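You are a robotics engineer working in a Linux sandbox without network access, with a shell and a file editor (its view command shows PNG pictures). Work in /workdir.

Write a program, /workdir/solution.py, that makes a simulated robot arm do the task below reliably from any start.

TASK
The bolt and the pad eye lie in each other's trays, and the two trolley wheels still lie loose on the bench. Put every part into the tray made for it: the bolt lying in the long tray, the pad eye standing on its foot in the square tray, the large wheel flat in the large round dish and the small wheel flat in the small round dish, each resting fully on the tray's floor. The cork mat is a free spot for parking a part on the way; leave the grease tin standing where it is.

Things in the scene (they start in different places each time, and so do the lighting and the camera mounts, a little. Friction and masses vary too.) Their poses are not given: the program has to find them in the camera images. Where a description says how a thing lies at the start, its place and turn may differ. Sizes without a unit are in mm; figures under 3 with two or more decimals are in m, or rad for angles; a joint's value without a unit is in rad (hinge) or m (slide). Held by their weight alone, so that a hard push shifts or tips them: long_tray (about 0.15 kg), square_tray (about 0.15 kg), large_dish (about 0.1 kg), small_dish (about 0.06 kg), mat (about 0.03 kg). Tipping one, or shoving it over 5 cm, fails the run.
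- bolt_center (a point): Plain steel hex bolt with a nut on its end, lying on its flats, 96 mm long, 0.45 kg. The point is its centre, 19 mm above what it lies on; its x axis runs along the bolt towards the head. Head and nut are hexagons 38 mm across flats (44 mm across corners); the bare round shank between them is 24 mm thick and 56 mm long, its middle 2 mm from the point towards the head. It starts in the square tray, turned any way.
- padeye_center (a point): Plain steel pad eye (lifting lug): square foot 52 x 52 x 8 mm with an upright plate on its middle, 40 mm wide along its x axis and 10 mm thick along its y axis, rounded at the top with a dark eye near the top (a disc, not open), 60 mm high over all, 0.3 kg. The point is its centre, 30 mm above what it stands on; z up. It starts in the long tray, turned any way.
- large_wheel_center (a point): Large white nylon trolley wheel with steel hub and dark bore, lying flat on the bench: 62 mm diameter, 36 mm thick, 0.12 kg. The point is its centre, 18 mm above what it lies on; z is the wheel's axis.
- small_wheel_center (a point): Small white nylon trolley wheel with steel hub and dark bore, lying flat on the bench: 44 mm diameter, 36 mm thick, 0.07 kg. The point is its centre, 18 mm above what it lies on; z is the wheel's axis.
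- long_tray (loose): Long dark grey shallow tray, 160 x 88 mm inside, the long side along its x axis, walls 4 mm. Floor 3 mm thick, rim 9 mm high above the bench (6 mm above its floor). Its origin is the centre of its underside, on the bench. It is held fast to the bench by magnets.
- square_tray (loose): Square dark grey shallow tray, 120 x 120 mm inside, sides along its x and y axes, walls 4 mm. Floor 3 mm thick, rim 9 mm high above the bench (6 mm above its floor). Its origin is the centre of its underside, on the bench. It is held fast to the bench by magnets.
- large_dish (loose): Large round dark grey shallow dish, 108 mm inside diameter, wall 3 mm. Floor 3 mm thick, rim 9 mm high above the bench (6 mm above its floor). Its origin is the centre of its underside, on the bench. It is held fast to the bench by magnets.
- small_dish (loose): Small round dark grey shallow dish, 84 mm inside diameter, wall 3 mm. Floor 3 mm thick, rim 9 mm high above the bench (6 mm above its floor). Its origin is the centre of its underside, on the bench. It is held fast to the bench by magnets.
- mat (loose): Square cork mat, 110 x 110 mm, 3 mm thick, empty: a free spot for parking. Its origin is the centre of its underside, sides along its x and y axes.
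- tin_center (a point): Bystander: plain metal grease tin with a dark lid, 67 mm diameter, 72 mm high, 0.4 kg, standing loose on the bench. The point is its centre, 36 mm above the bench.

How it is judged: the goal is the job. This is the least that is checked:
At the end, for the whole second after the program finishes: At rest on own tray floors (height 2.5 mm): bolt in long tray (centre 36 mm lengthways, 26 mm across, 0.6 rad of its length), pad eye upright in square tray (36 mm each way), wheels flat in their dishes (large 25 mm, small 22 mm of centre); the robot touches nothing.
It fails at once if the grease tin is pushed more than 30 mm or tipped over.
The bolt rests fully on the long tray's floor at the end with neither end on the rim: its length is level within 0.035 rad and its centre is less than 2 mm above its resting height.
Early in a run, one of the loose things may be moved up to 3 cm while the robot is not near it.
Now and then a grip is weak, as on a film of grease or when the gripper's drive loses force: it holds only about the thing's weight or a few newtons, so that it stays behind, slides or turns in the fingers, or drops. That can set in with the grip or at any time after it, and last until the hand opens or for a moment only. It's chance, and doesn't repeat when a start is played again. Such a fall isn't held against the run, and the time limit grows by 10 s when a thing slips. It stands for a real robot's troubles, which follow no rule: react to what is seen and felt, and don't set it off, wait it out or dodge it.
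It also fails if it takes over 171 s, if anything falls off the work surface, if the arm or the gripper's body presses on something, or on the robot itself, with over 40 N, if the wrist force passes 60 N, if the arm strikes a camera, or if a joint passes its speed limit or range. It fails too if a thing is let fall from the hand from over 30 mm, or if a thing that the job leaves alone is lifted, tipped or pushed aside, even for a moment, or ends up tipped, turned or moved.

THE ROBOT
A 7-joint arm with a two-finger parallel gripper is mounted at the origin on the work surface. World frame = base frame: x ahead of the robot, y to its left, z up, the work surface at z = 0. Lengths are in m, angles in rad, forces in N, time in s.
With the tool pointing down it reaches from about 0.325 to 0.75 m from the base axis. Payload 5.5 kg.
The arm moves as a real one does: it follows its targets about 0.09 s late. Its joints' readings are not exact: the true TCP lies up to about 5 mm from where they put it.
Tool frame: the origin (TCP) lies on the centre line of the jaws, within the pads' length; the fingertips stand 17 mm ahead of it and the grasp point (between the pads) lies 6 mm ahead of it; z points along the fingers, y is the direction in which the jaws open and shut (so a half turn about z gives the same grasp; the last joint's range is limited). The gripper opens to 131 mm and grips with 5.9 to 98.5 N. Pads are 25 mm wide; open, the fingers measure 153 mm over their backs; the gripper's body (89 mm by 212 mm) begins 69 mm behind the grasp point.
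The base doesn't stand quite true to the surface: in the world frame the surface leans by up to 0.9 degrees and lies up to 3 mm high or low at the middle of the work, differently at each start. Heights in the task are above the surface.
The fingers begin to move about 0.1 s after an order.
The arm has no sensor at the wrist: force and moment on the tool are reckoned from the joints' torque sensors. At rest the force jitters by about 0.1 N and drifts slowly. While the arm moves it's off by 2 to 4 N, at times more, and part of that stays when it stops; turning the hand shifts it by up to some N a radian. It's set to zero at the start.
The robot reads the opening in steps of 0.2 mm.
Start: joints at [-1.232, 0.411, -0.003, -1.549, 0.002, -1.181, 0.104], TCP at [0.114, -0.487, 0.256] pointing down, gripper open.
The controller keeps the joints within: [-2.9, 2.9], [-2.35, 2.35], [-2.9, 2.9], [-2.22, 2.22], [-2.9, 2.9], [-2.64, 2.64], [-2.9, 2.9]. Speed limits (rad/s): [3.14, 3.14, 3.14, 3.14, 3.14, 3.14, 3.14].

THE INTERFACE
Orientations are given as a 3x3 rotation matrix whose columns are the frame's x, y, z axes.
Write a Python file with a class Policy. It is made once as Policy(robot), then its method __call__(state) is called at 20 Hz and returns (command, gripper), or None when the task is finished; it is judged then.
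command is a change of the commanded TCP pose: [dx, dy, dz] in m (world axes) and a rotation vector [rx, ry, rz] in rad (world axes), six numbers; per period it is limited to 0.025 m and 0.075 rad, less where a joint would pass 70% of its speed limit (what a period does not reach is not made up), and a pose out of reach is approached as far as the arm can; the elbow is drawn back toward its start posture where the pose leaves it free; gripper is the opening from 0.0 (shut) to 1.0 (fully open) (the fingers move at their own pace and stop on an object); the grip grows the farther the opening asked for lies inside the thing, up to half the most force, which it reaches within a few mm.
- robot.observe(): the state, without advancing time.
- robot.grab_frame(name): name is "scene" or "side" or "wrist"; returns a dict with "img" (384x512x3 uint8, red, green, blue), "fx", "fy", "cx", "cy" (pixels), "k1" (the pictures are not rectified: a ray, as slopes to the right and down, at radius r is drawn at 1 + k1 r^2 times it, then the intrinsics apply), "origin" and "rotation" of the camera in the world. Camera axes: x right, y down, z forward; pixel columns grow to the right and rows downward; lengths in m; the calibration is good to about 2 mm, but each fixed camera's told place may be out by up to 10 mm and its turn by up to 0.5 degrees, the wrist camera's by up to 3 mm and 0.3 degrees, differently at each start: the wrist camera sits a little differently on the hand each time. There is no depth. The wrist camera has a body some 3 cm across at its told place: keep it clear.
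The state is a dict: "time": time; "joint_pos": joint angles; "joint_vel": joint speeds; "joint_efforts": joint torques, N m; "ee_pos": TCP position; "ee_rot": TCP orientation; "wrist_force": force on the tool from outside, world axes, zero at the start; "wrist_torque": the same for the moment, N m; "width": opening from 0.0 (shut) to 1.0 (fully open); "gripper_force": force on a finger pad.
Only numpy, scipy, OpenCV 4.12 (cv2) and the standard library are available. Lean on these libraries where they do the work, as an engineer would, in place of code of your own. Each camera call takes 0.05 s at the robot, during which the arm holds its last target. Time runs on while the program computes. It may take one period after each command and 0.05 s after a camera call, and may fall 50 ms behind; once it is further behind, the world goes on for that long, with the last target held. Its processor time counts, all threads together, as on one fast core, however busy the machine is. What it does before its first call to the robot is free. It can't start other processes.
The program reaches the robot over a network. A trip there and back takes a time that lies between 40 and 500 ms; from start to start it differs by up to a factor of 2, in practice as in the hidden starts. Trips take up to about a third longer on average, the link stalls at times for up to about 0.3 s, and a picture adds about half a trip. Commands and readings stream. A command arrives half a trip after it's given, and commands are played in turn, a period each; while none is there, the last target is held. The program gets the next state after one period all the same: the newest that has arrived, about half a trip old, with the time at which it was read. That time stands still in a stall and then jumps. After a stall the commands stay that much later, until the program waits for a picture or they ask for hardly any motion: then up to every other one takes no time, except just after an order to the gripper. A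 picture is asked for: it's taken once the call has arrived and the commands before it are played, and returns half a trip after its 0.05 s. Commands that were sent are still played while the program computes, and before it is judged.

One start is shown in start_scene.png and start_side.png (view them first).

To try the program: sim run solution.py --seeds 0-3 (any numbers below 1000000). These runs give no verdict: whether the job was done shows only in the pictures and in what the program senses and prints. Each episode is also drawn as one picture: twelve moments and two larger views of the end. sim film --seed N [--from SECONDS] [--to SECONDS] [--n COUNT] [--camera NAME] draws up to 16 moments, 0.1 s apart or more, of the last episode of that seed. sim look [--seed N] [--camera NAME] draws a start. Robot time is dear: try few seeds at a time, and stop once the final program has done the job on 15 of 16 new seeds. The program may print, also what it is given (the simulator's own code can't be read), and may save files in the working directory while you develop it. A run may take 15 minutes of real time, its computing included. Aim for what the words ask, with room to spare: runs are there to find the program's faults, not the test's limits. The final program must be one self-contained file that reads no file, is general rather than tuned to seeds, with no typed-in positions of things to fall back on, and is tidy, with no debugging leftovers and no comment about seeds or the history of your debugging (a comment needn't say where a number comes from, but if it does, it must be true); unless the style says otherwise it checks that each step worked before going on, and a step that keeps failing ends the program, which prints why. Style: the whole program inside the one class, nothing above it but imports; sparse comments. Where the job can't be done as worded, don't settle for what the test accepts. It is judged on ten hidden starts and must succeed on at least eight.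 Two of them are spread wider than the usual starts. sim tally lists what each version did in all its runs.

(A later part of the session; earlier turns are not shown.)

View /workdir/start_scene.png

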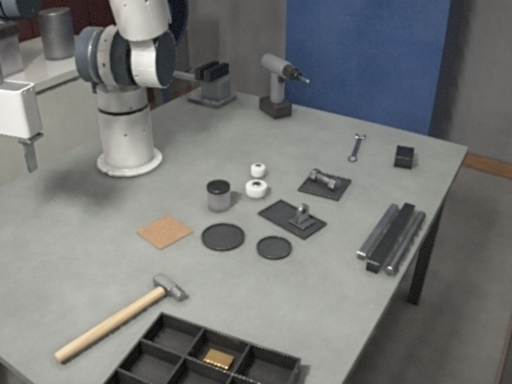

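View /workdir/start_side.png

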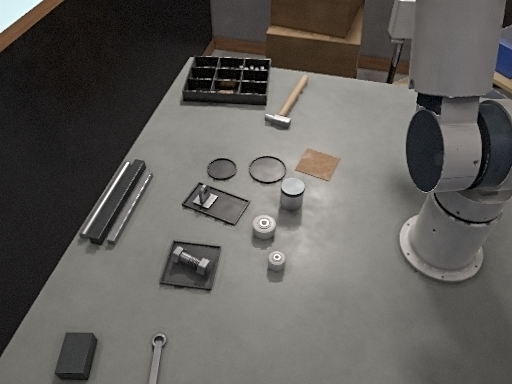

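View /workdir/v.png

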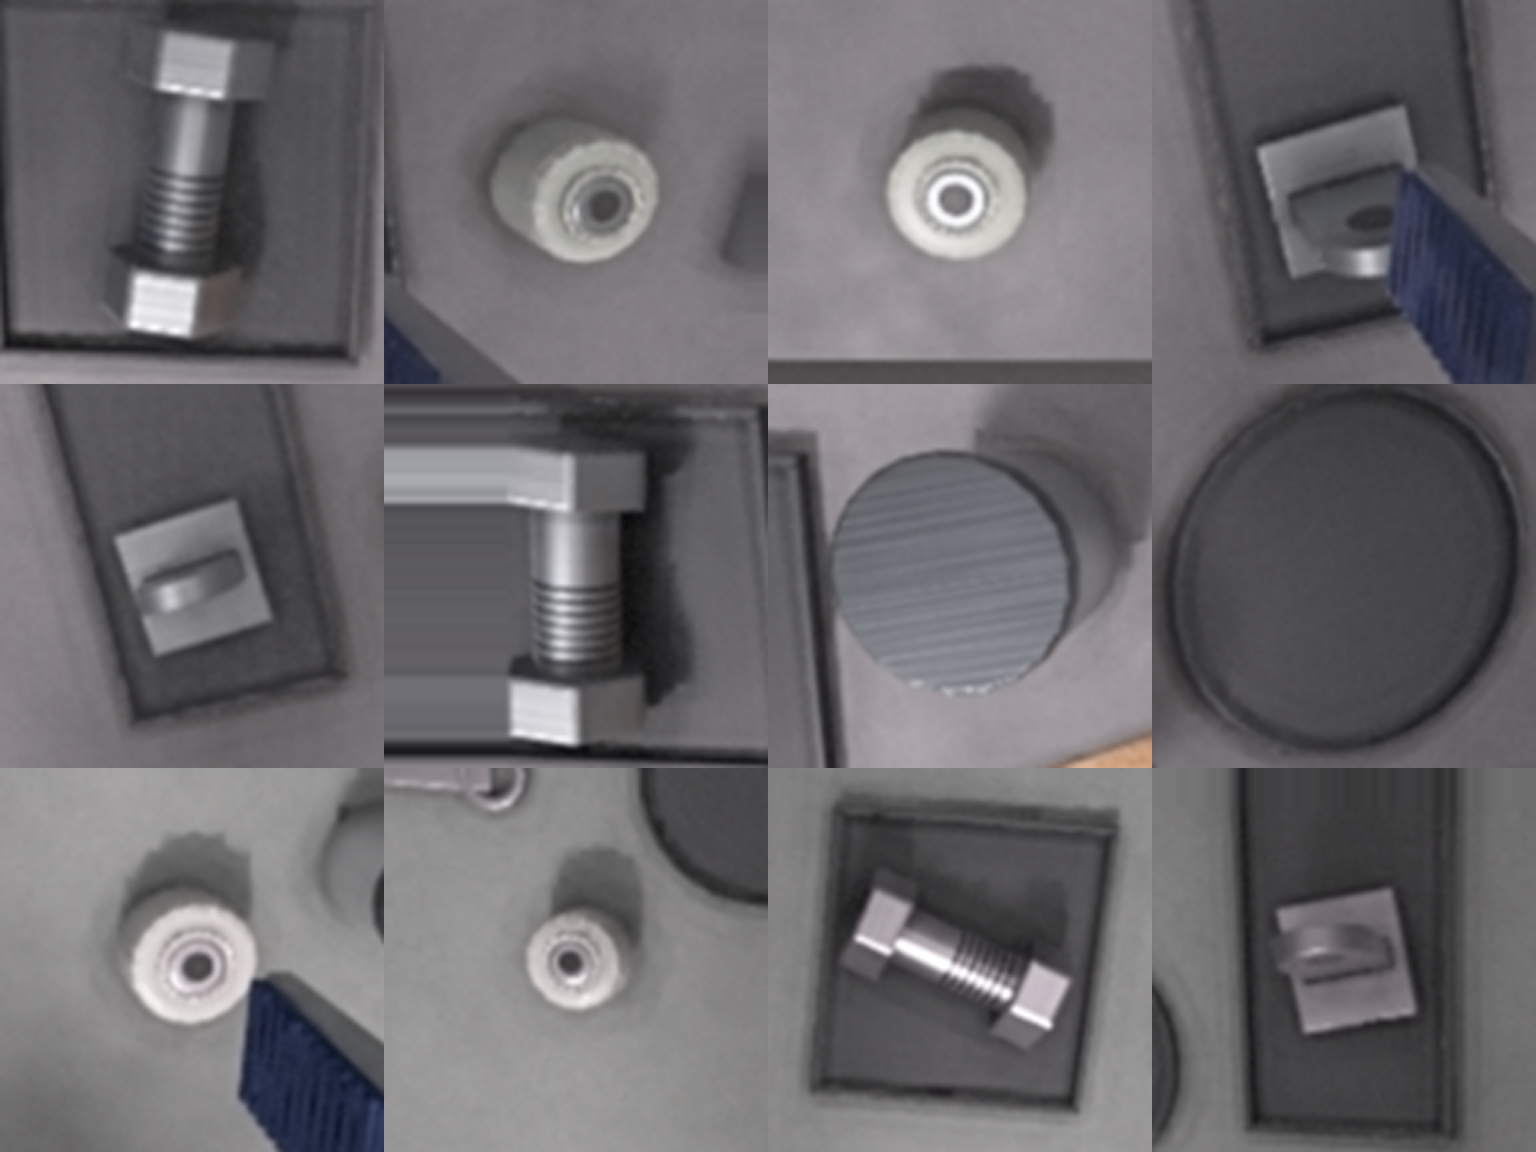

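```bash
cd /workdir; cat > dev/vis.py <<'E'
from types import SimpleNamespace as Record

import cv2
import numpy as np
from scipy.optimize import minimize
from scipy.spatial import ConvexHull
from scipy.spatial.transform import Rotation


class Policy:
    def __init__(self, robot):
        cv2.setNumThreads(1)
        self.models = self.build_models()

    # ---- shapes

    def build_models(self):
        def box(a, b):
            return np.array([[a, b], [-a, b], [-a, -b], [a, -b]]) / 2

        def disc(r, n=24):
            a = np.arange(n) * 2 * np.pi / n
            return r * np.c_[np.cos(a), np.sin(a)]

        def prism(profile, lo, hi, axis=2):
            return np.vstack([np.insert(profile, axis, h, axis=1) for h in (lo, hi)]) / 1000

        def tray(a, b, turn):
            return self.shape([prism(box(a + 8, b + 8), 0, 9)], turn, tone=-1, mark=(box(a, b), 0))

        def dish(r):
            return self.shape([prism(disc(r + 3), 0, 9)], 0, tone=-1, mark=(disc(r), 0))

        def wheel(r, bore):
            return self.shape([prism(disc(r - 1), 2, 35)], 0, tone=1, mark=(disc(bore), -1))

        hexagon, shank = disc(22, 6) + [0, 19], disc(12) + [0, 19]
        plate = np.vstack([disc(20) + [0, 40], [[-20, 8], [20, 8]]])
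        return {
            "mat": self.shape([prism(box(110, 110), 0, 3)], np.pi / 2, tone=1, layer=1),
            "long_tray": tray(160, 88, np.pi),
            "square_tray": tray(120, 120, np.pi / 2),
            "large_dish": dish(54),
            "small_dish": dish(42),
            "large_wheel": wheel(31, 6.5),
            "small_wheel": wheel(22, 5),
            "tin": self.shape([prism(disc(33.5), 0, 72)], 0),
            "bolt": self.shape([prism(hexagon, -48, -28, 0), prism(shank, -28, 28, 0),
                                prism(hexagon, 28, 48, 0)], np.pi),
            "padeye": self.shape([prism(box(52, 52), 0, 8), prism(plate, -5, 5, 1)], np.pi),
        }

    @staticmethod
    def shape(solids, turn, tone=0, mark=None, layer=0):
        """Edge samples of a union of convex solids.

        turn: period of its symmetry about z, 0 if round. tone: +1 if brighter than the bench,
        -1 if darker, 0 if either. mark: a contour on its top face, in mm, and that one's tone.
        """
        corners = np.vstack(solids)
        top = corners[:, 2].max()
        hulls = [ConvexHull(s) for s in solids]
        edges = []
        for hull in hulls:
            normal = hull.equations[:, :3]
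            for i, others in enumerate(hull.neighbors):
                for j in others[others > i]:
                    if normal[i] @ normal[j] < 0.999:
                        a, b = hull.points[np.intersect1d(hull.simplices[i], hull.simplices[j])]
                        edges.append((a, b, normal[i], normal[j], normal[i] + normal[j], tone, 0))
        if mark:
            ring, up = np.insert(mark[0] / 1000, 2, top, axis=1), np.array([0, 0, 1.0])
            weight = 0.4 if mark[1] == 0 else 3.0
            for a, b in zip(ring, np.roll(ring, 1, axis=0)):
                edges.append((a, b, up, up, (a + b) * [1, 1, 0], mark[1], weight))
        rows = []
        for a, b, *rest in edges:
            n = int(np.ceil(np.linalg.norm(b - a) / 0.005))
            rows += [(a + (b - a) * (k + 0.5) / n, (b - a) / n, *rest) for k in range(n)]
        point, along, face1, face2, out, tones, marked = map(np.array, zip(*rows))
        return Record(point=point, along=along, face1=face1, face2=face2, out=out, tone=tones,
                      marked=marked, planes=[np.unique(h.equations.round(6), axis=0) for h in hulls],
                      corners=corners, top=top, turn=turn, layer=layer,
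                      radius=np.linalg.norm(corners[:, :2], axis=1).max())

    @staticmethod
    def spin(yaw):
        c, s = np.cos(yaw), np.sin(yaw)
        return np.array([[c, -s, 0], [s, c, 0], [0, 0, 1]])

    def outline(self, model, pose, eye, level):
        """The edges seen from eye: model points, their normals on the plane z = level, weights, tones."""
        spin = self.spin(pose[3])
        ray = (eye - pose[:3]) @ spin - model.point
        front1, front2 = (model.face1 * ray).sum(1) > 0, (model.face2 * ray).sum(1) > 0
        rim = front1 != front2
        crease = front1 & front2 & ((model.face1 * model.face2).sum(1) < 0.7)
        keep = np.flatnonzero(rim | crease | (model.marked > 0))
        if len(model.planes) > 1:
            for planes in model.planes:
                gap = model.point[keep] @ planes[:, :3].T + planes[:, 3] + 5e-4
                rate = ray[keep] @ planes[:, :3].T + 1e-12
                enter = np.where(rate < 0, -gap / rate, 0).max(1)
                leave = np.where(rate > 0, -gap / rate, 1).min(1)
                keep = keep[enter >= leave]
        point = model.point[keep]
        base, along, out = (self.cast(point + d, pose, eye, level)
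                            for d in (0, model.along[keep], 1e-3 * model.out[keep]))
        normal = (along - base) * 1j
        normal *= np.where((normal.conj() * (out - base)).real < 0, -1, 1)
        length = np.abs(normal) + 1e-9
        weight = length * np.where(model.marked[keep] > 0, model.marked[keep], 1)
        tone = model.tone[keep] * (~crease[keep] | (model.tone[keep] > 0))
        return point, normal / length, weight / weight.sum(), tone

    def cast(self, points, pose, eye, level):
        """Model points as seen from eye on the plane z = level, as x + iy."""
        ray = points @ self.spin(pose[3]).T + (pose[:3] - eye)
        return complex(*eye[:2]) + (ray[:, 0] + 1j * ray[:, 1]) * (level - eye[2]) / ray[:, 2]

    # ---- vision

    @staticmethod
    def pixels(frame, points):
        p = (points - frame["origin"]) @ frame["rotation"]
        x, y = p[..., 0] / p[..., 2], p[..., 1] / p[..., 2]
        r2 = x * x + y * y
        gain = 1 + frame["k1"] * np.minimum(r2, 2)
        return frame["fx"] * x * gain + frame["cx"], frame["fy"] * y * gain + frame["cy"]

    def prepare(self, frame, state):
        rgb = cv2.GaussianBlur(frame["img"].astype(np.float32), (0, 0), 0.7) + 12
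        frame["layers"] = [np.log(rgb.sum(2)), np.log(rgb[..., 0] / rgb[..., 2])]
        free = np.zeros(rgb.shape[:2], np.uint8)
        free[2:-2, 2:-2] = 1
        hand = [((-0.05, 0.05), (-0.12, 0.12), (-0.064, -0.058))]
        hand += [((-0.017, 0.018), (s * 0.059, s * 0.083), (-0.06, 0.019)) for s in (-1, 1)]
        for sides in hand:
            corners = np.array(np.meshgrid(*sides)).reshape(3, -1).T
            u, v = self.pixels(frame, corners @ state["ee_rot"].T + state["ee_pos"])
            cv2.fillConvexPoly(free, cv2.convexHull(np.c_[u, v].astype(np.int32)), 0)
        frame["free"] = free
        return frame

    def field(self, frame, layer, corner, size, step, level):
        """Edge directions on the plane z = level: plain, doubled (so blind to tone), and coverage."""
        x, y = np.meshgrid(*(corner[i] + step * np.arange(size[i], dtype=np.float32) for i in (0, 1)))
        u, v = (m.astype(np.float32) for m in self.pixels(frame, np.dstack([x, y, np.full_like(x, level)])))
        flat = cv2.remap(frame["layers"][layer], u, v, cv2.INTER_LINEAR, borderMode=cv2.BORDER_REPLICATE)
        free = cv2.remap(frame["free"], u, v, cv2.INTER_NEAREST).astype(np.float32)
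        flat = cv2.GaussianBlur(flat, (0, 0), 0.7)
        gx, gy = (cv2.Scharr(flat, -1, *d, scale=0.001 / (32 * step)) for d in ((1, 0), (0, 1)))
        gain = free / np.sqrt(gx * gx + gy * gy + 0.03 ** 2)
        gx, gy = gx * gain, gy * gain
        return np.dstack([gx, gy, gx * gx - gy * gy, 2 * gx * gy, free])

    @staticmethod
    def taps(normal, weight, tone):
        plain, doubled = -tone * weight * normal, (tone == 0) * weight * normal ** 2
        return np.c_[plain.real, plain.imag, doubled.real, doubled.imag, weight].astype(np.float32)

    def search(self, name, frames, centre, half, flat=False, step=0.0025):
        """Best-matching poses in a window, best first. flat matches the top outline only."""
        model = self.models[name]
        level = centre[2] + model.top * (1 if flat or len(model.planes) == 1 else 0.4)
        count = np.ceil(np.broadcast_to(half, 2) / step).astype(int)
        pad = int((model.radius + (0 if flat else 0.7 * model.top)) / step) + 3
        size = 2 * (count + pad) + 1
        fields = [self.field(f, model.layer, centre[:2] - (count + pad) * step, size, step, level) for f in frames]
        views = [(f, e) for f, e in zip(frames, fields) if e[pad:-pad, pad:-pad, 4].any()]
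        dft = [cv2.getOptimalDFTSize(int(n)) for n in size[::-1]]
        spectra = [fft.rfft2(e, dft, axes=(0, 1)) for _, e in views]
        yaws = np.arange(0, model.turn - 0.02, np.pi / 30) if model.turn else [0.0]
        votes = np.zeros((len(yaws), *(2 * count[::-1] + 1)), np.float32)
        for vote, yaw in zip(votes, yaws):
            pose, kernel = np.r_[centre[:3], yaw], None
            for (frame, _), spectrum in zip(views, spectra):
                if kernel is None or not flat:
                    eye = centre[:3] + [0, 0, 100] if flat else frame["origin"]
                    point, *rest = self.outline(model, pose, eye, level)
                    at = (self.cast(point, pose, eye, level) - complex(*centre[:2])) / step
                    kernel = np.zeros((*dft, 5), np.float32)
                    cell = tuple(np.clip(np.rint(c).astype(int) + pad, 0, 2 * pad) for c in (at.imag, at.real))
                    np.add.at(kernel, cell, self.taps(*rest))
                    kernel = fft.rfft2(kernel, axes=(0, 1)).conj()
                product = spectrum * kernel
                match, seen = (fft.irfft2(p, dft)[:vote.shape[0], :vote.shape[1]]
                               for p in (product[..., :4].sum(2), product[..., 4]))
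                score = np.maximum(match / np.maximum(seen, 0.7), 0)
                vote += cv2.dilate(score, np.ones((3, 3))) ** 3 + 0.2 * score ** 3
        best, poses = votes.max(0), []
        for _ in range(4):
            col, row = cv2.minMaxLoc(best)[3]
            xy = centre[:2] + (np.array([col, row]) - count) * step
            poses.append(np.r_[xy, centre[2], yaws[votes[:, row, col].argmax()]])
            cv2.circle(best, (col, row), int(0.015 / step), 0, -1)
        return poses

    def refine(self, name, frames, pose, step=0.0013):
        """Pose (x, y, z of the underside, yaw) that best fits the edges, and its score in each frame."""
        model = self.models[name]
        level = pose[2] + 0.7 * model.top
        pad = int((model.radius + 0.6 * model.top + 0.012) / step)
        corner = pose[:2] - pad * step
        views = []
        for frame in frames:
            u, v = self.pixels(frame, pose[:3])
            if -30 < u < 540 and -30 < v < 320:
                point, *rest = self.outline(model, pose, frame["origin"], level)
                edges = self.field(frame, model.layer, corner, [2 * pad + 1] * 2, step, level)
                views.append((frame["origin"], point, self.taps(*rest), edges))
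        scale = np.array([0.002, 0.002, 0.003, 0.05 if model.turn else 0])

        def scores(shift):
            found = [0.0]
            for eye, point, taps, edges in views:
                at = (self.cast(point, pose + shift * scale, eye, level) - complex(*corner)) / step
                hit = cv2.remap(edges, np.float32([at.real]), np.float32([at.imag]), cv2.INTER_LINEAR)[0]
                sums = (hit * taps).sum(0)
                found.append(max(sums[:4].sum() / max(sums[4], 0.7), 0))
            return np.array(found)

        def cost(shift):
            return 0.002 * shift[2] ** 2 - np.linalg.norm(scores(shift), 3)

        start = np.vstack([np.zeros(4), np.eye(4)]) - 0.2
        fit = minimize(cost, np.zeros(4), method="Nelder-Mead",
                       options=dict(initial_simplex=start, xatol=0.1, fatol=0.002, maxfev=120))
        return pose + fit.x * scale, scores(fit.x)[1:]
E
sed -i 's/^from scipy.optimize/from scipy import fft\nfrom scipy.optimize/' dev/vis.py
cat > dev/tv.py <<'E'
import sys,glob,pickle,time,numpy as np,cv2
sys.path.insert(0,'dev')
from vis import Policy
np.set_printoptions(precision=3,suppress=True,linewidth=200)
P=Policy(None)
def draw(f,found):
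    im=cv2.resize(f['img'][...,::-1],None,fx=1.5,fy=1.5); im[cv2.resize(f['free'],None,fx=1.5,fy=1.5)==0]//=2
    for n,p in found.items():
        pt=P.outline(P.models[n],p,f['origin'],0)[0]
        u,v=P.pixels(f,pt@P.spin(p[3]).T+p[:3])
        for a,b in zip(u,v): cv2.circle(im,(int(a*1.5+.75),int(b*1.5+.75)),1,(0,255,0),-1)
    return im[:470]
rows=[]
for fn in sorted(glob.glob('data/s*.pkl'))+['data/p0.pkl']:
    fr=[P.prepare(f,f['st']) for f in pickle.load(open(fn,'rb'))[0] if f['name']=='wrist'][-5:]
    found={};print(fn)
    for n in P.models:
        t=time.process_time()
        if n in('bolt','padeye'):
            c=found['square_tray' if n=='bolt' else 'long_tray'][:3]+[0,0,.003]
            cs=P.search(n,fr,c,0.055)
        else: cs=P.search(n,fr,np.array([.53,0,0]),[.27,.52],flat=True,step=.003)
        t1=time.process_time()
        rs=sorted([P.refine(n,fr,c) for c in cs],key=lambda r:-np.linalg.norm(r[1],3))
        found[n]=rs[0][0]
        print('%12s'%n,rs[0][0]*[1,1,1000,1],rs[0][1].round(2),np.array([np.linalg.norm(r[1],3) for r in rs]).round(2),'%.2f %.2f'%(t1-t,time.process_time()-t1))
    rows.append(np.hstack([draw(fr[3],found),draw(fr[1],found)]))
cv2.imwrite('v0.png',np.vstack(rows[:3]));cv2.imwrite('v1.png',np.vstack(rows[3:]))
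E
python3 dev/tv.py
```

```text
data/s13211910.pkl
         mat [ 0.343  0.347 -3.535 -0.026] [0.   0.   0.78] [0.78 0.78 0.47 0.43] 0.23 0.03
   long_tray [ 0.667 -0.076 -2.746  0.055] [0.63 0.72 0.8  0.72 0.03] [1.15 1.14 0.85 0.79] 0.45 0.06
 square_tray [ 0.567  0.164 -4.098  1.416] [0.   0.   0.77 0.83 0.75] [1.13 0.72 0.57 0.55] 0.23 0.05
  large_dish [ 0.519  0.368 -0.921  0.   ] [0.63 0.72 0.78] [1.03 0.53 0.52 0.51] 0.03 0.04
  small_dish [ 0.588 -0.234 -5.14   0.   ] [0.69 0.77 0.8  0.  ] [1.09 0.62 0.5  0.4 ] 0.03 0.04
 large_wheel [ 0.478 -0.197 -1.14   0.   ] [0.91 0.   0.   0.   0.  ] [0.91 0.4  0.34 0.32] 0.03 0.04
 small_wheel [ 0.481  0.    -4.13   0.   ] [0.   0.   0.57 0.   0.  ] [0.57 0.49 0.49 0.38] 0.03 0.04
         tin [ 0.577 -0.253  9.326  0.   ] [0.55 0.04 0.   0.  ] [0.55 0.46 0.42 0.28] 0.03 0.04
        bolt [0.568 0.169 0.422 2.098] [0.   0.   0.35 0.5  0.49] [0.66 0.35 0.32 0.31] 0.07 0.05
      padeye [ 0.687 -0.07   2.57   1.045] [0.81 0.73 0.55 0.38] [1.05 0.5  0.49 0.48] 0.10 0.04
data/s13212240.pkl
         mat [ 0.356 -0.348 -2.155  1.404] [0.82 0.   0.  ] [0.82 0.82 0.68 0.46] 0.21 0.04
   long_tray [ 0.55   0.312 -3.397  3.041] [0.   0.87 0.76 0.63] [1.1  0.71 0.66 0.6 ] 0.42 0.05
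 square_tray [ 0.683  0.021 -1.115  1.355] [0.3  0.77 0.78 0.67 0.32] [1.09 1.04 1.04 0.52] 0.23 0.07
  large_dish [ 0.67  -0.296 -8.694  0.   ] [0.61 0.78 0.75] [1.04 0.55 0.5  0.46] 0.03 0.04
  small_dish [ 0.692  0.206 -3.423  0.   ] [0.3  0.73 0.74 0.7 ] [1.05 1.04 0.48 0.43] 0.03 0.04
 large_wheel [ 0.493  0.197 -3.7    0.   ] [0.   0.   0.82 0.03 0.85] [1.05 0.52 0.45 0.42] 0.03 0.04
 small_wheel [ 0.381  0.335 -2.544  0.   ] [0.  0.  0.9] [0.9  0.47 0.38 0.37] 0.02 0.03
         tin [  0.495   0.182 -14.819   0.   ] [0.   0.   0.67 0.12 0.42] [0.72 0.52 0.4  0.29] 0.03 0.05
        bolt [ 0.683  0.026 -2.381  1.822] [0.   0.19 0.58 0.47 0.14] [0.67 0.4  0.36 0.26] 0.11 0.05
      padeye [0.529 0.317 1.283 2.964] [0.   0.72 0.68 0.15] [0.89 0.51 0.48 0.45] 0.06 0.04
data/s13212717.pkl
         mat [ 0.476 -0.075 -0.13   0.319] [0.14 0.   0.71 0.   0.  ] [0.72 0.51 0.44 0.43] 0.21 0.03
   long_tray [ 0.654 -0.178 -1.314  2.942] [0.77 0.75 0.79 0.01] [1.11 0.76 0.71 0.67] 0.43 0.06
 square_tray [0.696 0.056 0.896 1.357] [0.72 0.78 0.76 0.52] [1.13 1.03 0.64 0.54] 0.23 0.05
  large_dish [ 0.552  0.177 -0.215  0.   ] [0.   0.   0.64 0.77 0.74] [1.04 0.65 0.6  0.58] 0.03 0.04
  small_dish [ 0.511 -0.31  -4.152  0.   ] [0.47 0.71 0.74 0.  ] [0.96 0.96 0.48 0.43] 0.03 0.04
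 large_wheel [ 0.723  0.067 -2.778  0.   ] [0.31 0.32 0.38 0.03] [0.49 0.41 0.31 0.28] 0.03 0.04
 small_wheel [0.438 0.326 0.35  0.   ] [0.   0.   0.95] [0.95 0.48 0.45 0.37] 0.03 0.03
         tin [ 0.502 -0.316 10.611  0.   ] [0.5 0.  0.  0. ] [0.5  0.4  0.36 0.36] 0.03 0.05
        bolt [0.698 0.062 3.066 0.922] [0.23 0.5  0.44 0.24] [0.62 0.43 0.31 0.3 ] 0.12 0.04
      padeye [ 0.652 -0.169  2.534  0.839] [0.56 0.74 0.49 0.29] [0.9  0.5  0.44 0.37] 0.08 0.04
data/s13212845.pkl
         mat [ 0.487  0.11  -2.625  0.124] [0.   0.   0.74 0.2  0.55] [0.84 0.82 0.82 0.81] 0.21 0.07
   long_tray [ 0.554 -0.223 -3.839  2.948] [0.55 0.78 0.72 0.   0.  ] [1.01 0.95 0.78 0.7 ] 0.45 0.08
 square_tray [ 0.651  0.166 -6.143  1.422] [0.41 0.75 0.72 0.58] [1.01 1.01 0.63 0.58] 0.25 0.05
  large_dish [ 0.524  0.332 -4.862  0.   ] [0.   0.75 0.74 0.76] [1.08 0.59 0.53 0.5 ] 0.03 0.04
  small_dish [ 0.631 -0.086 -4.715  0.   ] [0.75 0.66 0.66 0.59 0.03] [1.07 1.05 1.01 0.94] 0.03 0.06
 large_wheel [ 0.544 -0.226 -6.575  0.   ] [0.23 0.41 0.   0.   0.  ] [0.44 0.41 0.36 0.34] 0.03 0.05
 small_wheel [0.68  0.165 1.544 0.   ] [0.45 0.34 0.   0.  ] [0.51 0.5  0.37 0.35] 0.03 0.04
         tin [ 0.545 -0.231 -0.007  0.   ] [0.3  0.42 0.   0.   0.  ] [0.46 0.38 0.34 0.32] 0.03 0.05
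        bolt [ 0.657  0.165 -0.406  2.918] [0.21 0.6  0.35 0.12] [0.65 0.31 0.29 0.27] 0.09 0.04
      padeye [ 0.543 -0.223  4.707  1.318] [0.23 0.73 0.65 0.   0.  ] [0.88 0.45 0.4  0.37] 0.06 0.05
data/s13218884.pkl
         mat [0.519 0.132 0.428 0.136] [0.   0.   0.8  0.59 0.75] [1.05 1.05 1.05 1.03] 0.22 0.06
   long_tray [ 0.705  0.153 -4.723 -0.031] [0.52 0.76 0.78 0.69] [1.11 1.1  0.81 0.72] 0.47 0.06
 square_tray [ 0.636 -0.101 -4.352  1.489] [0.77 0.67 0.8  0.7  0.03] [1.17 0.98 0.64 0.56] 0.24 0.06
  large_dish [0.659 0.293 1.819 0.   ] [0.76 0.74 0.79] [1.1  0.56 0.53 0.52] 0.03 0.04
  small_dish [ 0.609 -0.253  3.296  0.   ] [0.57 0.73 0.71 0.  ] [0.98 0.46 0.43 0.39] 0.03 0.04
 large_wheel [ 0.631 -0.072 -0.645  0.   ] [0.   0.2  0.34 0.46 0.  ] [0.52 0.51 0.48 0.27] 0.03 0.04
 small_wheel [0.556 0.347 3.762 0.   ] [0.48 0.86 0.88] [1.13 0.51 0.43 0.41] 0.03 0.03
         tin [ 0.476 -0.267  0.724  0.   ] [0.73 0.08 0.23 0.  ] [0.74 0.53 0.52 0.37] 0.03 0.05
        bolt [ 0.638 -0.096  6.7    1.163] [0.18 0.41 0.53 0.23 0.  ] [0.62 0.3  0.29 0.27] 0.09 0.05
      padeye [0.695 0.152 4.818 1.728] [0.29 0.68 0.74 0.35] [0.93 0.91 0.54 0.41] 0.08 0.05
data/s13219045.pkl
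         mat [ 0.531 -0.274 -1.826  0.106] [0.8  0.81 0.78 0.  ] [1.15 1.15 1.15 1.14] 0.22 0.05
   long_tray [ 0.552  0.168 -6.932  3.018] [0.   0.01 0.8  0.79 0.69] [1.1  0.75 0.74 0.69] 0.44 0.06
 square_tray [ 0.59  -0.121 -0.444  0.174] [0.64 0.8  0.82 0.25 0.  ] [1.1  1.07 0.69 0.56] 0.25 0.06
  large_dish [ 0.667 -0.265  1.463  0.   ] [0.74 0.81 0.5  0.06] [1.02 0.53 0.51 0.5 ] 0.03 0.04
  small_dish [0.657 0.288 4.051 0.   ] [0.79 0.79 0.47] [1.03 0.48 0.44 0.42] 0.03 0.04
 large_wheel [ 0.568 -0.134 -4.045  0.   ] [0.17 0.48 0.32 0.   0.  ] [0.53 0.48 0.42 0.41] 0.03 0.04
 small_wheel [ 0.61  -0.102 -1.732  0.   ] [0.37 0.27 0.36 0.   0.  ] [0.49 0.48 0.41 0.35] 0.03 0.04
         tin [0.65  0.299 0.858 0.   ] [0.   0.08 0.52] [0.52 0.5  0.47 0.29] 0.03 0.05
        bolt [ 0.589 -0.12   2.246  1.213] [0.44 0.56 0.35 0.03 0.  ] [0.67 0.43 0.34 0.3 ] 0.10 0.06
      padeye [0.527 0.169 2.319 3.04 ] [0.   0.   0.68 0.46 0.42] [0.79 0.59 0.52 0.46] 0.06 0.05
data/p0.pkl
         mat [ 0.449  0.006 -3.935  0.334] [0.78 0.8  0.72 0.   0.  ] [1.11 1.11 1.11 1.09] 0.23 0.08
   long_tray [ 0.509 -0.207 -3.446  0.237] [0.72 0.75 0.11 0.37] [0.95 0.67 0.66 0.65] 0.47 0.05
 square_tray [ 0.558  0.15  -3.267  1.533] [0.84 0.6  0.69 0.44] [1.07 0.6  0.54 0.52] 0.25 0.05
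  large_dish [ 0.659 -0.093 -5.033  0.   ] [0.46 0.51 0.16 0.66 0.63] [0.91 0.5  0.49 0.42] 0.04 0.05
  small_dish [0.517 0.342 0.625 0.   ] [0.44 0.77 0.49] [0.87 0.74 0.53 0.41] 0.03 0.06
 large_wheel [ 0.487 -0.208 -0.244  0.   ] [0.45 0.03 0.   0.  ] [0.45 0.41 0.4  0.14] 0.03 0.04
 small_wheel [ 0.514 -0.317 -1.628  0.   ] [0.91 0.54 0.1 ] [0.97 0.58 0.43 0.22] 0.03 0.04
         tin [ 0.583  0.016 -5.404  0.   ] [0.59 0.42 0.27 0.37 0.52] [0.79 0.37 0.34 0.31] 0.03 0.04
        bolt [ 0.559  0.148 -0.727  2.974] [0.64 0.25 0.38 0.26] [0.7  0.4  0.32 0.29] 0.10 0.05
      padeye [ 0.481 -0.211  0.431  1.878] [0.78 0.3  0.   0.  ] [0.79 0.47 0.4  0.4 ] 0.09 0.04
```

View /workdir/v0.png

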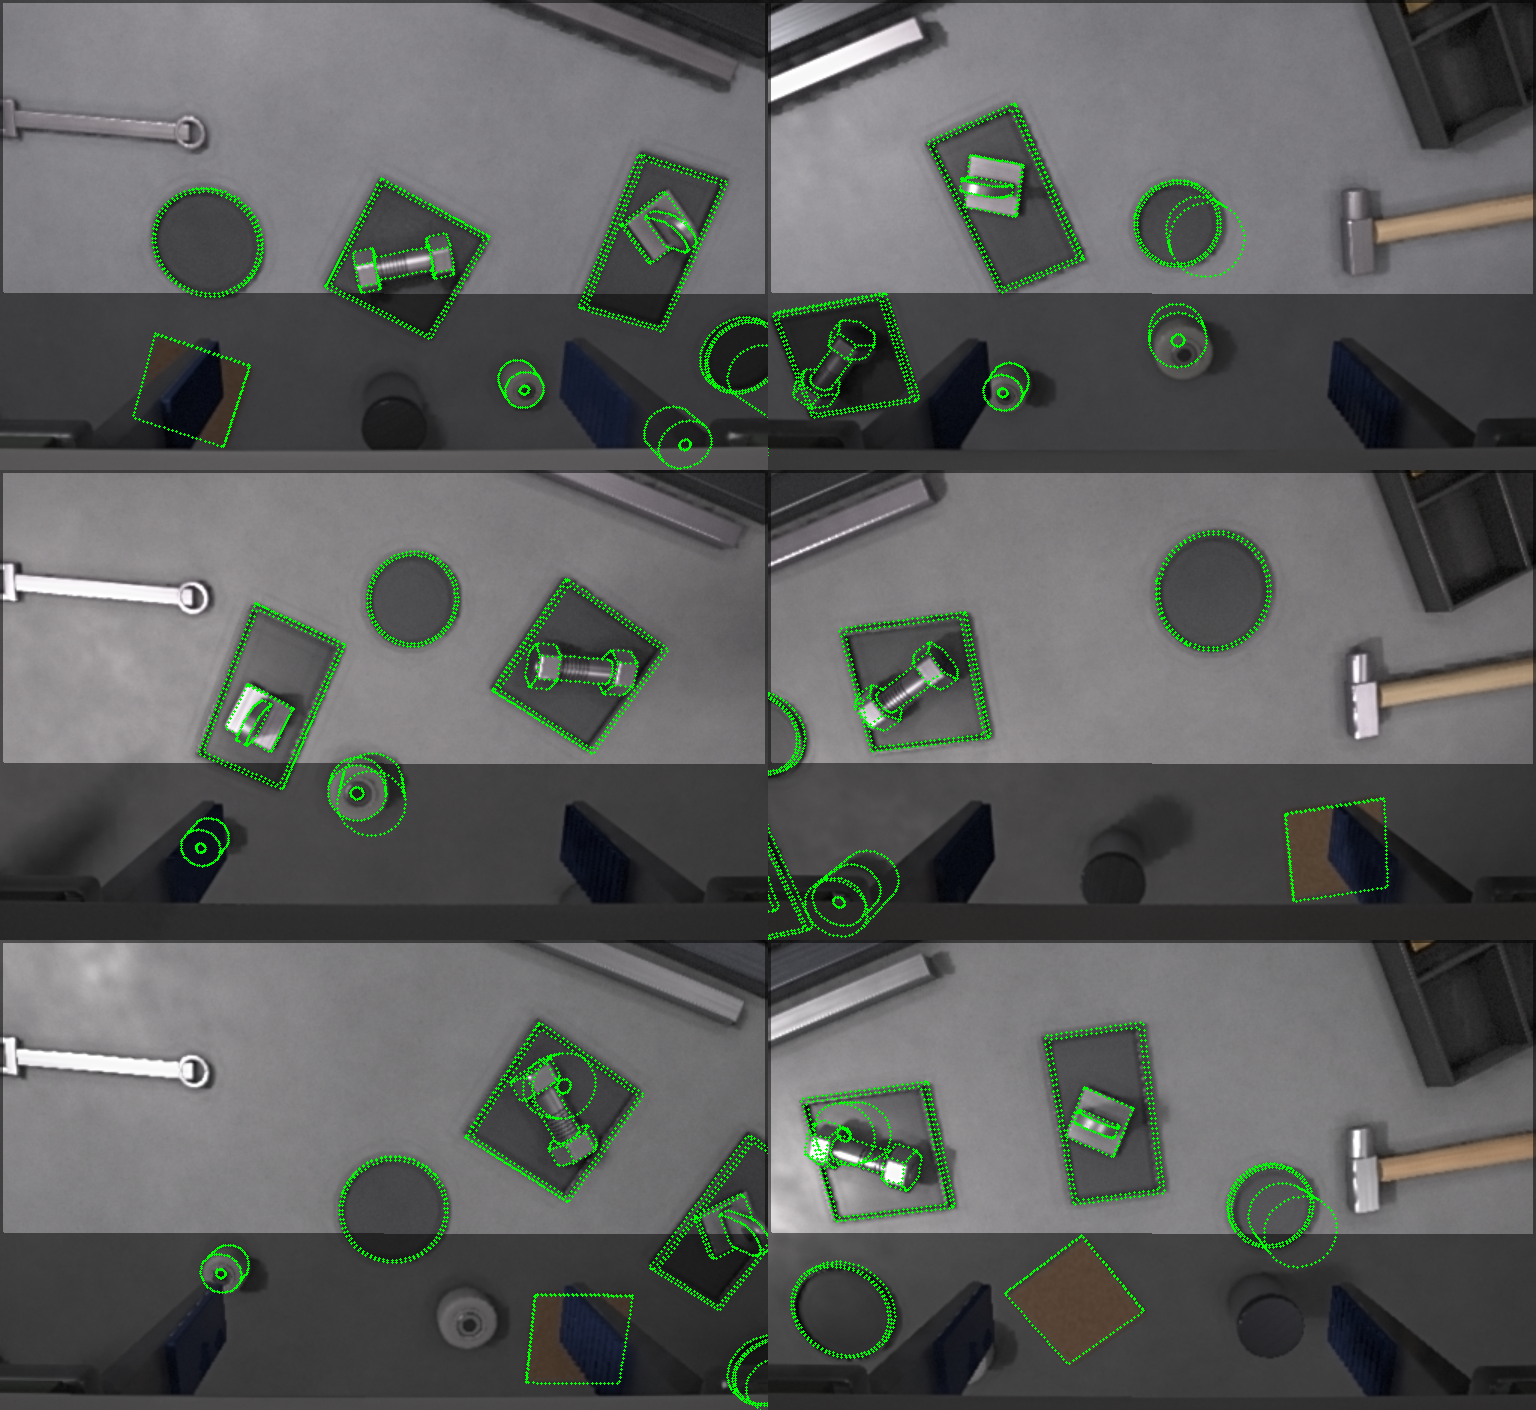

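```bash
cd /workdir; python3 - <<'E'
s=open('dev/vis.py').read()
s=s.replace('''        free[2:-2, 2:-2] = 1
        hand = [((-0.05, 0.05), (-0.12, 0.12), (-0.064, -0.058))]
        hand += [((-0.017, 0.018), (s * 0.059, s * 0.083), (-0.06, 0.019)) for s in (-1, 1)]
        for sides in hand:
            corners = np.array(np.meshgrid(*sides)).reshape(3, -1).T
''','''        free[2:284, 2:-2] = 1  # the gripper's body fills the rows below
        for side in (-1, 1):
            finger = (-0.017, 0.016), (side * 0.061, side * 0.082), (-0.06, 0.019)
            corners = np.array(np.meshgrid(*finger)).reshape(3, -1).T
''')
open('dev/vis.py','w').write(s)
E
python3 dev/tv.py
```

View /workdir/v1.png

```text
data/s13211910.pkl
         mat [ 0.343  0.346 -3.819 -0.028] [0.5  0.39 0.83] [0.91 0.91 0.91 0.86] 0.25 0.05
   long_tray [ 0.668 -0.076 -2.863  0.051] [0.6  0.73 0.8  0.73 0.23] [1.15 1.15 0.83 0.68] 0.50 0.07
 square_tray [ 0.567  0.166 -0.922  1.412] [0.23 0.76 0.71 0.82 0.74] [1.21 0.65 0.62 0.61] 0.25 0.07
  large_dish [ 0.517  0.366 -1.125  0.   ] [0.79 0.79 0.48] [1.03 0.6  0.57 0.51] 0.04 0.04
  small_dish [ 0.589 -0.234 -6.813  0.   ] [0.68 0.77 0.82 0.74] [1.2  1.19 0.62 0.53] 0.04 0.05
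 large_wheel [ 0.462 -0.197 -2.476  0.   ] [0.   0.86 0.82 0.   0.  ] [1.06 0.9  0.53 0.4 ] 0.03 0.04
 small_wheel [ 0.481 -0.001 -3.776  0.   ] [0.   0.39 0.87 0.81 0.04] [1.08 0.49 0.49 0.48] 0.03 0.05
         tin [ 0.412  0.126 -7.71   0.   ] [0.   0.   0.48 0.63 0.58] [0.82 0.55 0.38 0.28] 0.03 0.05
        bolt [0.568 0.169 0.759 2.103] [0.   0.09 0.35 0.49 0.5 ] [0.66 0.61 0.35 0.31] 0.13 0.06
      padeye [ 0.687 -0.071  2.738  1.044] [0.81 0.73 0.56 0.39] [1.05 0.5  0.49 0.47] 0.11 0.04
data/s13212240.pkl
         mat [ 0.356 -0.347 -9.898  1.39 ] [0.79 0.56 0.53] [0.94 0.93 0.93 0.93] 0.23 0.05
   long_tray [ 0.55   0.313 -1.163  3.043] [0.09 0.87 0.56 0.75] [1.08 0.7  0.66 0.6 ] 0.48 0.06
 square_tray [ 0.683  0.021 -0.56   1.361] [0.32 0.77 0.78 0.65 0.36] [1.08 1.04 1.04 0.52] 0.26 0.08
  large_dish [ 0.67  -0.296 -8.694  0.   ] [0.61 0.78 0.75] [1.04 0.6  0.52 0.49] 0.04 0.05
  small_dish [ 0.69   0.204 -2.151  0.   ] [0.46 0.79 0.78 0.48] [1.06 1.04 0.48 0.43] 0.03 0.04
 large_wheel [ 0.493  0.196 -3.843  0.   ] [0.   0.   0.85 0.87 0.83] [1.23 0.52 0.45 0.42] 0.03 0.04
 small_wheel [ 0.38   0.335 -2.803  0.   ] [0.53 0.   0.88] [0.94 0.47 0.38 0.37] 0.03 0.04
         tin [  0.434  -0.108 -10.249   0.   ] [0.12 0.62 0.62 0.   0.  ] [0.79 0.42 0.38 0.37] 0.03 0.05
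        bolt [ 0.683  0.026 -2.619  1.817] [0.   0.2  0.57 0.48 0.14] [0.68 0.41 0.37 0.25] 0.12 0.05
      padeye [0.53  0.316 1.55  2.961] [0.   0.72 0.69 0.16] [0.89 0.5  0.48 0.48] 0.09 0.04
data/s13212717.pkl
         mat [ 0.474 -0.075 -3.192  0.312] [0.64 0.79 0.79 0.35 0.35] [1.11 1.11 1.11 1.1 ] 0.23 0.07
   long_tray [ 0.655 -0.178 -3.191  2.942] [0.77 0.71 0.78 0.56] [1.14 0.98 0.71 0.67] 0.49 0.06
 square_tray [0.696 0.056 0.896 1.357] [0.72 0.78 0.76 0.52] [1.13 1.03 0.66 0.55] 0.26 0.06
  large_dish [ 0.551  0.177 -1.159  0.   ] [0.22 0.83 0.65 0.74 0.72] [1.18 0.61 0.6  0.43] 0.04 0.05
  small_dish [ 0.51  -0.311 -5.039  0.   ] [0.51 0.73 0.76 0.18] [0.99 0.98 0.5  0.43] 0.03 0.05
 large_wheel [ 0.466  0.063 -1.885  0.   ] [0.   0.   0.89 0.9  0.  ] [1.13 0.49 0.41 0.31] 0.03 0.04
 small_wheel [0.436 0.325 0.239 0.   ] [0.68 0.58 0.91] [1.08 0.48 0.45 0.36] 0.03 0.04
         tin [ 0.409 -0.267 -4.802  0.   ] [0.69 0.61 0.28] [0.83 0.46 0.43 0.18] 0.03 0.05
        bolt [0.698 0.062 3.066 0.922] [0.23 0.5  0.44 0.24] [0.62 0.43 0.31 0.28] 0.12 0.05
      padeye [ 0.653 -0.171  0.264  0.833] [0.38 0.69 0.61 0.49] [0.9  0.5  0.45 0.45] 0.09 0.04
data/s13212845.pkl
         mat [ 0.487  0.11  -2.847  0.111] [0.31 0.18 0.82 0.81 0.76] [1.16 1.16 1.16 1.15] 0.23 0.07
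   long_tray [ 0.551 -0.221 -0.167  2.944] [0.68 0.72 0.67 0.33 0.  ] [1.01 1.   0.67 0.61] 0.47 0.06
 square_tray [ 0.65   0.166 -6.196  1.419] [0.78 0.75 0.73 0.51] [1.12 1.1  1.   0.76] 0.25 0.07
  large_dish [ 0.523  0.331 -3.754  0.   ] [0.01 0.76 0.73 0.74] [1.07 0.56 0.54 0.52] 0.04 0.05
  small_dish [ 0.631 -0.086 -4.636  0.   ] [0.75 0.66 0.66 0.71 0.3 ] [1.11 1.1  0.42 0.4 ] 0.03 0.05
 large_wheel [ 0.449 -0.057 -0.644  0.   ] [0.   0.78 0.88 0.06 0.  ] [1.05 0.45 0.36 0.34] 0.03 0.04
 small_wheel [ 0.354  0.308 -0.524  0.   ] [0.   0.11 0.9 ] [0.9  0.5  0.5  0.33] 0.03 0.03
         tin [ 0.394 -0.272  3.578  0.   ] [0.67 0.55 0.21] [0.78 0.43 0.38 0.32] 0.03 0.05
        bolt [ 0.657  0.164 -0.47   2.925] [0.27 0.6  0.35 0.09] [0.65 0.33 0.32 0.3 ] 0.10 0.05
      padeye [ 0.544 -0.223  5.227  1.313] [0.22 0.69 0.69 0.23 0.  ] [0.88 0.39 0.37 0.35] 0.09 0.06
data/s13218884.pkl
         mat [0.518 0.131 1.421 0.139] [0.3  0.44 0.82 0.8  0.75] [1.17 1.17 1.17 1.16] 0.23 0.07
   long_tray [ 0.702  0.153  0.479 -0.052] [0.82 0.73 0.77 0.62] [1.18 1.07 0.81 0.72] 0.48 0.06
 square_tray [ 0.636 -0.101 -4.467  1.489] [0.77 0.66 0.8  0.71 0.18] [1.18 0.71 0.67 0.55] 0.25 0.06
  large_dish [0.659 0.293 1.819 0.   ] [0.76 0.74 0.79] [1.1  0.61 0.54 0.53] 0.04 0.05
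  small_dish [ 0.608 -0.253  0.495  0.   ] [0.61 0.7  0.68 0.58] [1.03 0.46 0.44 0.4 ] 0.04 0.05
 large_wheel [ 0.435 -0.167  1.751  0.   ] [0.05 0.87 0.82 0.   0.  ] [1.07 0.89 0.52 0.27] 0.03 0.04
 small_wheel [0.556 0.347 3.762 0.   ] [0.48 0.86 0.88] [1.13 0.5  0.45 0.43] 0.03 0.04
         tin [ 0.478 -0.268  0.096  0.   ] [0.65 0.66 0.6  0.01] [0.92 0.54 0.51 0.35] 0.03 0.05
        bolt [ 0.639 -0.097  1.061  1.167] [0.1  0.26 0.53 0.43 0.  ] [0.62 0.29 0.29 0.27] 0.12 0.05
      padeye [0.694 0.151 4.727 1.72 ] [0.42 0.7  0.7  0.33] [0.93 0.55 0.45 0.39] 0.09 0.04
data/s13219045.pkl
         mat [ 0.532 -0.274 -2.094  0.102] [0.79 0.81 0.77 0.31] [1.15 1.15 1.15 1.15] 0.23 0.05
   long_tray [0.548 0.168 2.358 3.013] [0.12 0.73 0.72 0.81 0.54] [1.13 1.12 0.72 0.71] 0.49 0.08
 square_tray [ 0.595 -0.12  -2.437  0.179] [0.63 0.72 0.73 0.76 0.46] [1.16 1.14 0.63 0.61] 0.26 0.07
  large_dish [ 0.667 -0.265  1.412  0.   ] [0.74 0.81 0.5  0.27] [1.03 0.53 0.49 0.48] 0.04 0.04
  small_dish [0.657 0.288 4.051 0.   ] [0.79 0.79 0.47] [1.03 0.53 0.44 0.44] 0.04 0.04
 large_wheel [ 0.457 -0.134 -0.696  0.   ] [0.48 0.86 0.82 0.   0.  ] [1.09 0.52 0.49 0.35] 0.04 0.05
 small_wheel [0.481 0.017 1.076 0.   ] [0.   0.15 0.89 0.8  0.04] [1.07 0.54 0.49 0.44] 0.03 0.04
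         tin [ 0.405  0.207 -2.903  0.   ] [0.   0.62 0.7 ] [0.84 0.5  0.41 0.37] 0.03 0.05
        bolt [ 0.589 -0.12   2.058  1.216] [0.45 0.56 0.33 0.18 0.03] [0.68 0.41 0.3  0.3 ] 0.12 0.05
      padeye [0.53  0.168 7.708 3.036] [0.   0.23 0.6  0.68 0.53] [0.89 0.55 0.53 0.51] 0.11 0.05
data/p0.pkl
         mat [ 0.449  0.005 -4.28   0.334] [0.74 0.8  0.73 0.69 0.6 ] [1.23 1.23 1.23 1.23] 0.23 0.07
   long_tray [ 0.511 -0.206 -2.402  0.235] [0.66 0.69 0.49 0.69] [1.02 0.7  0.7  0.6 ] 0.48 0.05
 square_tray [0.557 0.149 1.231 1.531] [0.86 0.42 0.66 0.79] [1.14 0.96 0.62 0.59] 0.26 0.06
  large_dish [ 0.659 -0.093 -5.033  0.   ] [0.46 0.51 0.16 0.66 0.63] [0.91 0.66 0.65 0.45] 0.04 0.05
  small_dish [0.516 0.341 0.167 0.   ] [0.58 0.68 0.81] [1.01 0.94 0.45 0.39] 0.03 0.05
 large_wheel [ 0.325  0.311 -2.291  0.   ] [0.71 0.84] [0.99 0.45 0.4  0.35] 0.03 0.04
 small_wheel [ 0.514 -0.317 -1.387  0.   ] [0.89 0.58 0.77] [1.1  0.58 0.43 0.42] 0.03 0.03
         tin [ 0.583  0.016 -5.404  0.   ] [0.59 0.42 0.27 0.37 0.52] [0.79 0.52 0.51 0.35] 0.03 0.04
        bolt [0.559 0.147 1.326 2.978] [0.64 0.21 0.48 0.33] [0.75 0.43 0.4  0.39] 0.10 0.05
      padeye [ 0.481 -0.212  2.634  1.861] [0.76 0.32 0.21 0.7 ] [0.94 0.51 0.42 0.33] 0.09 0.04
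```

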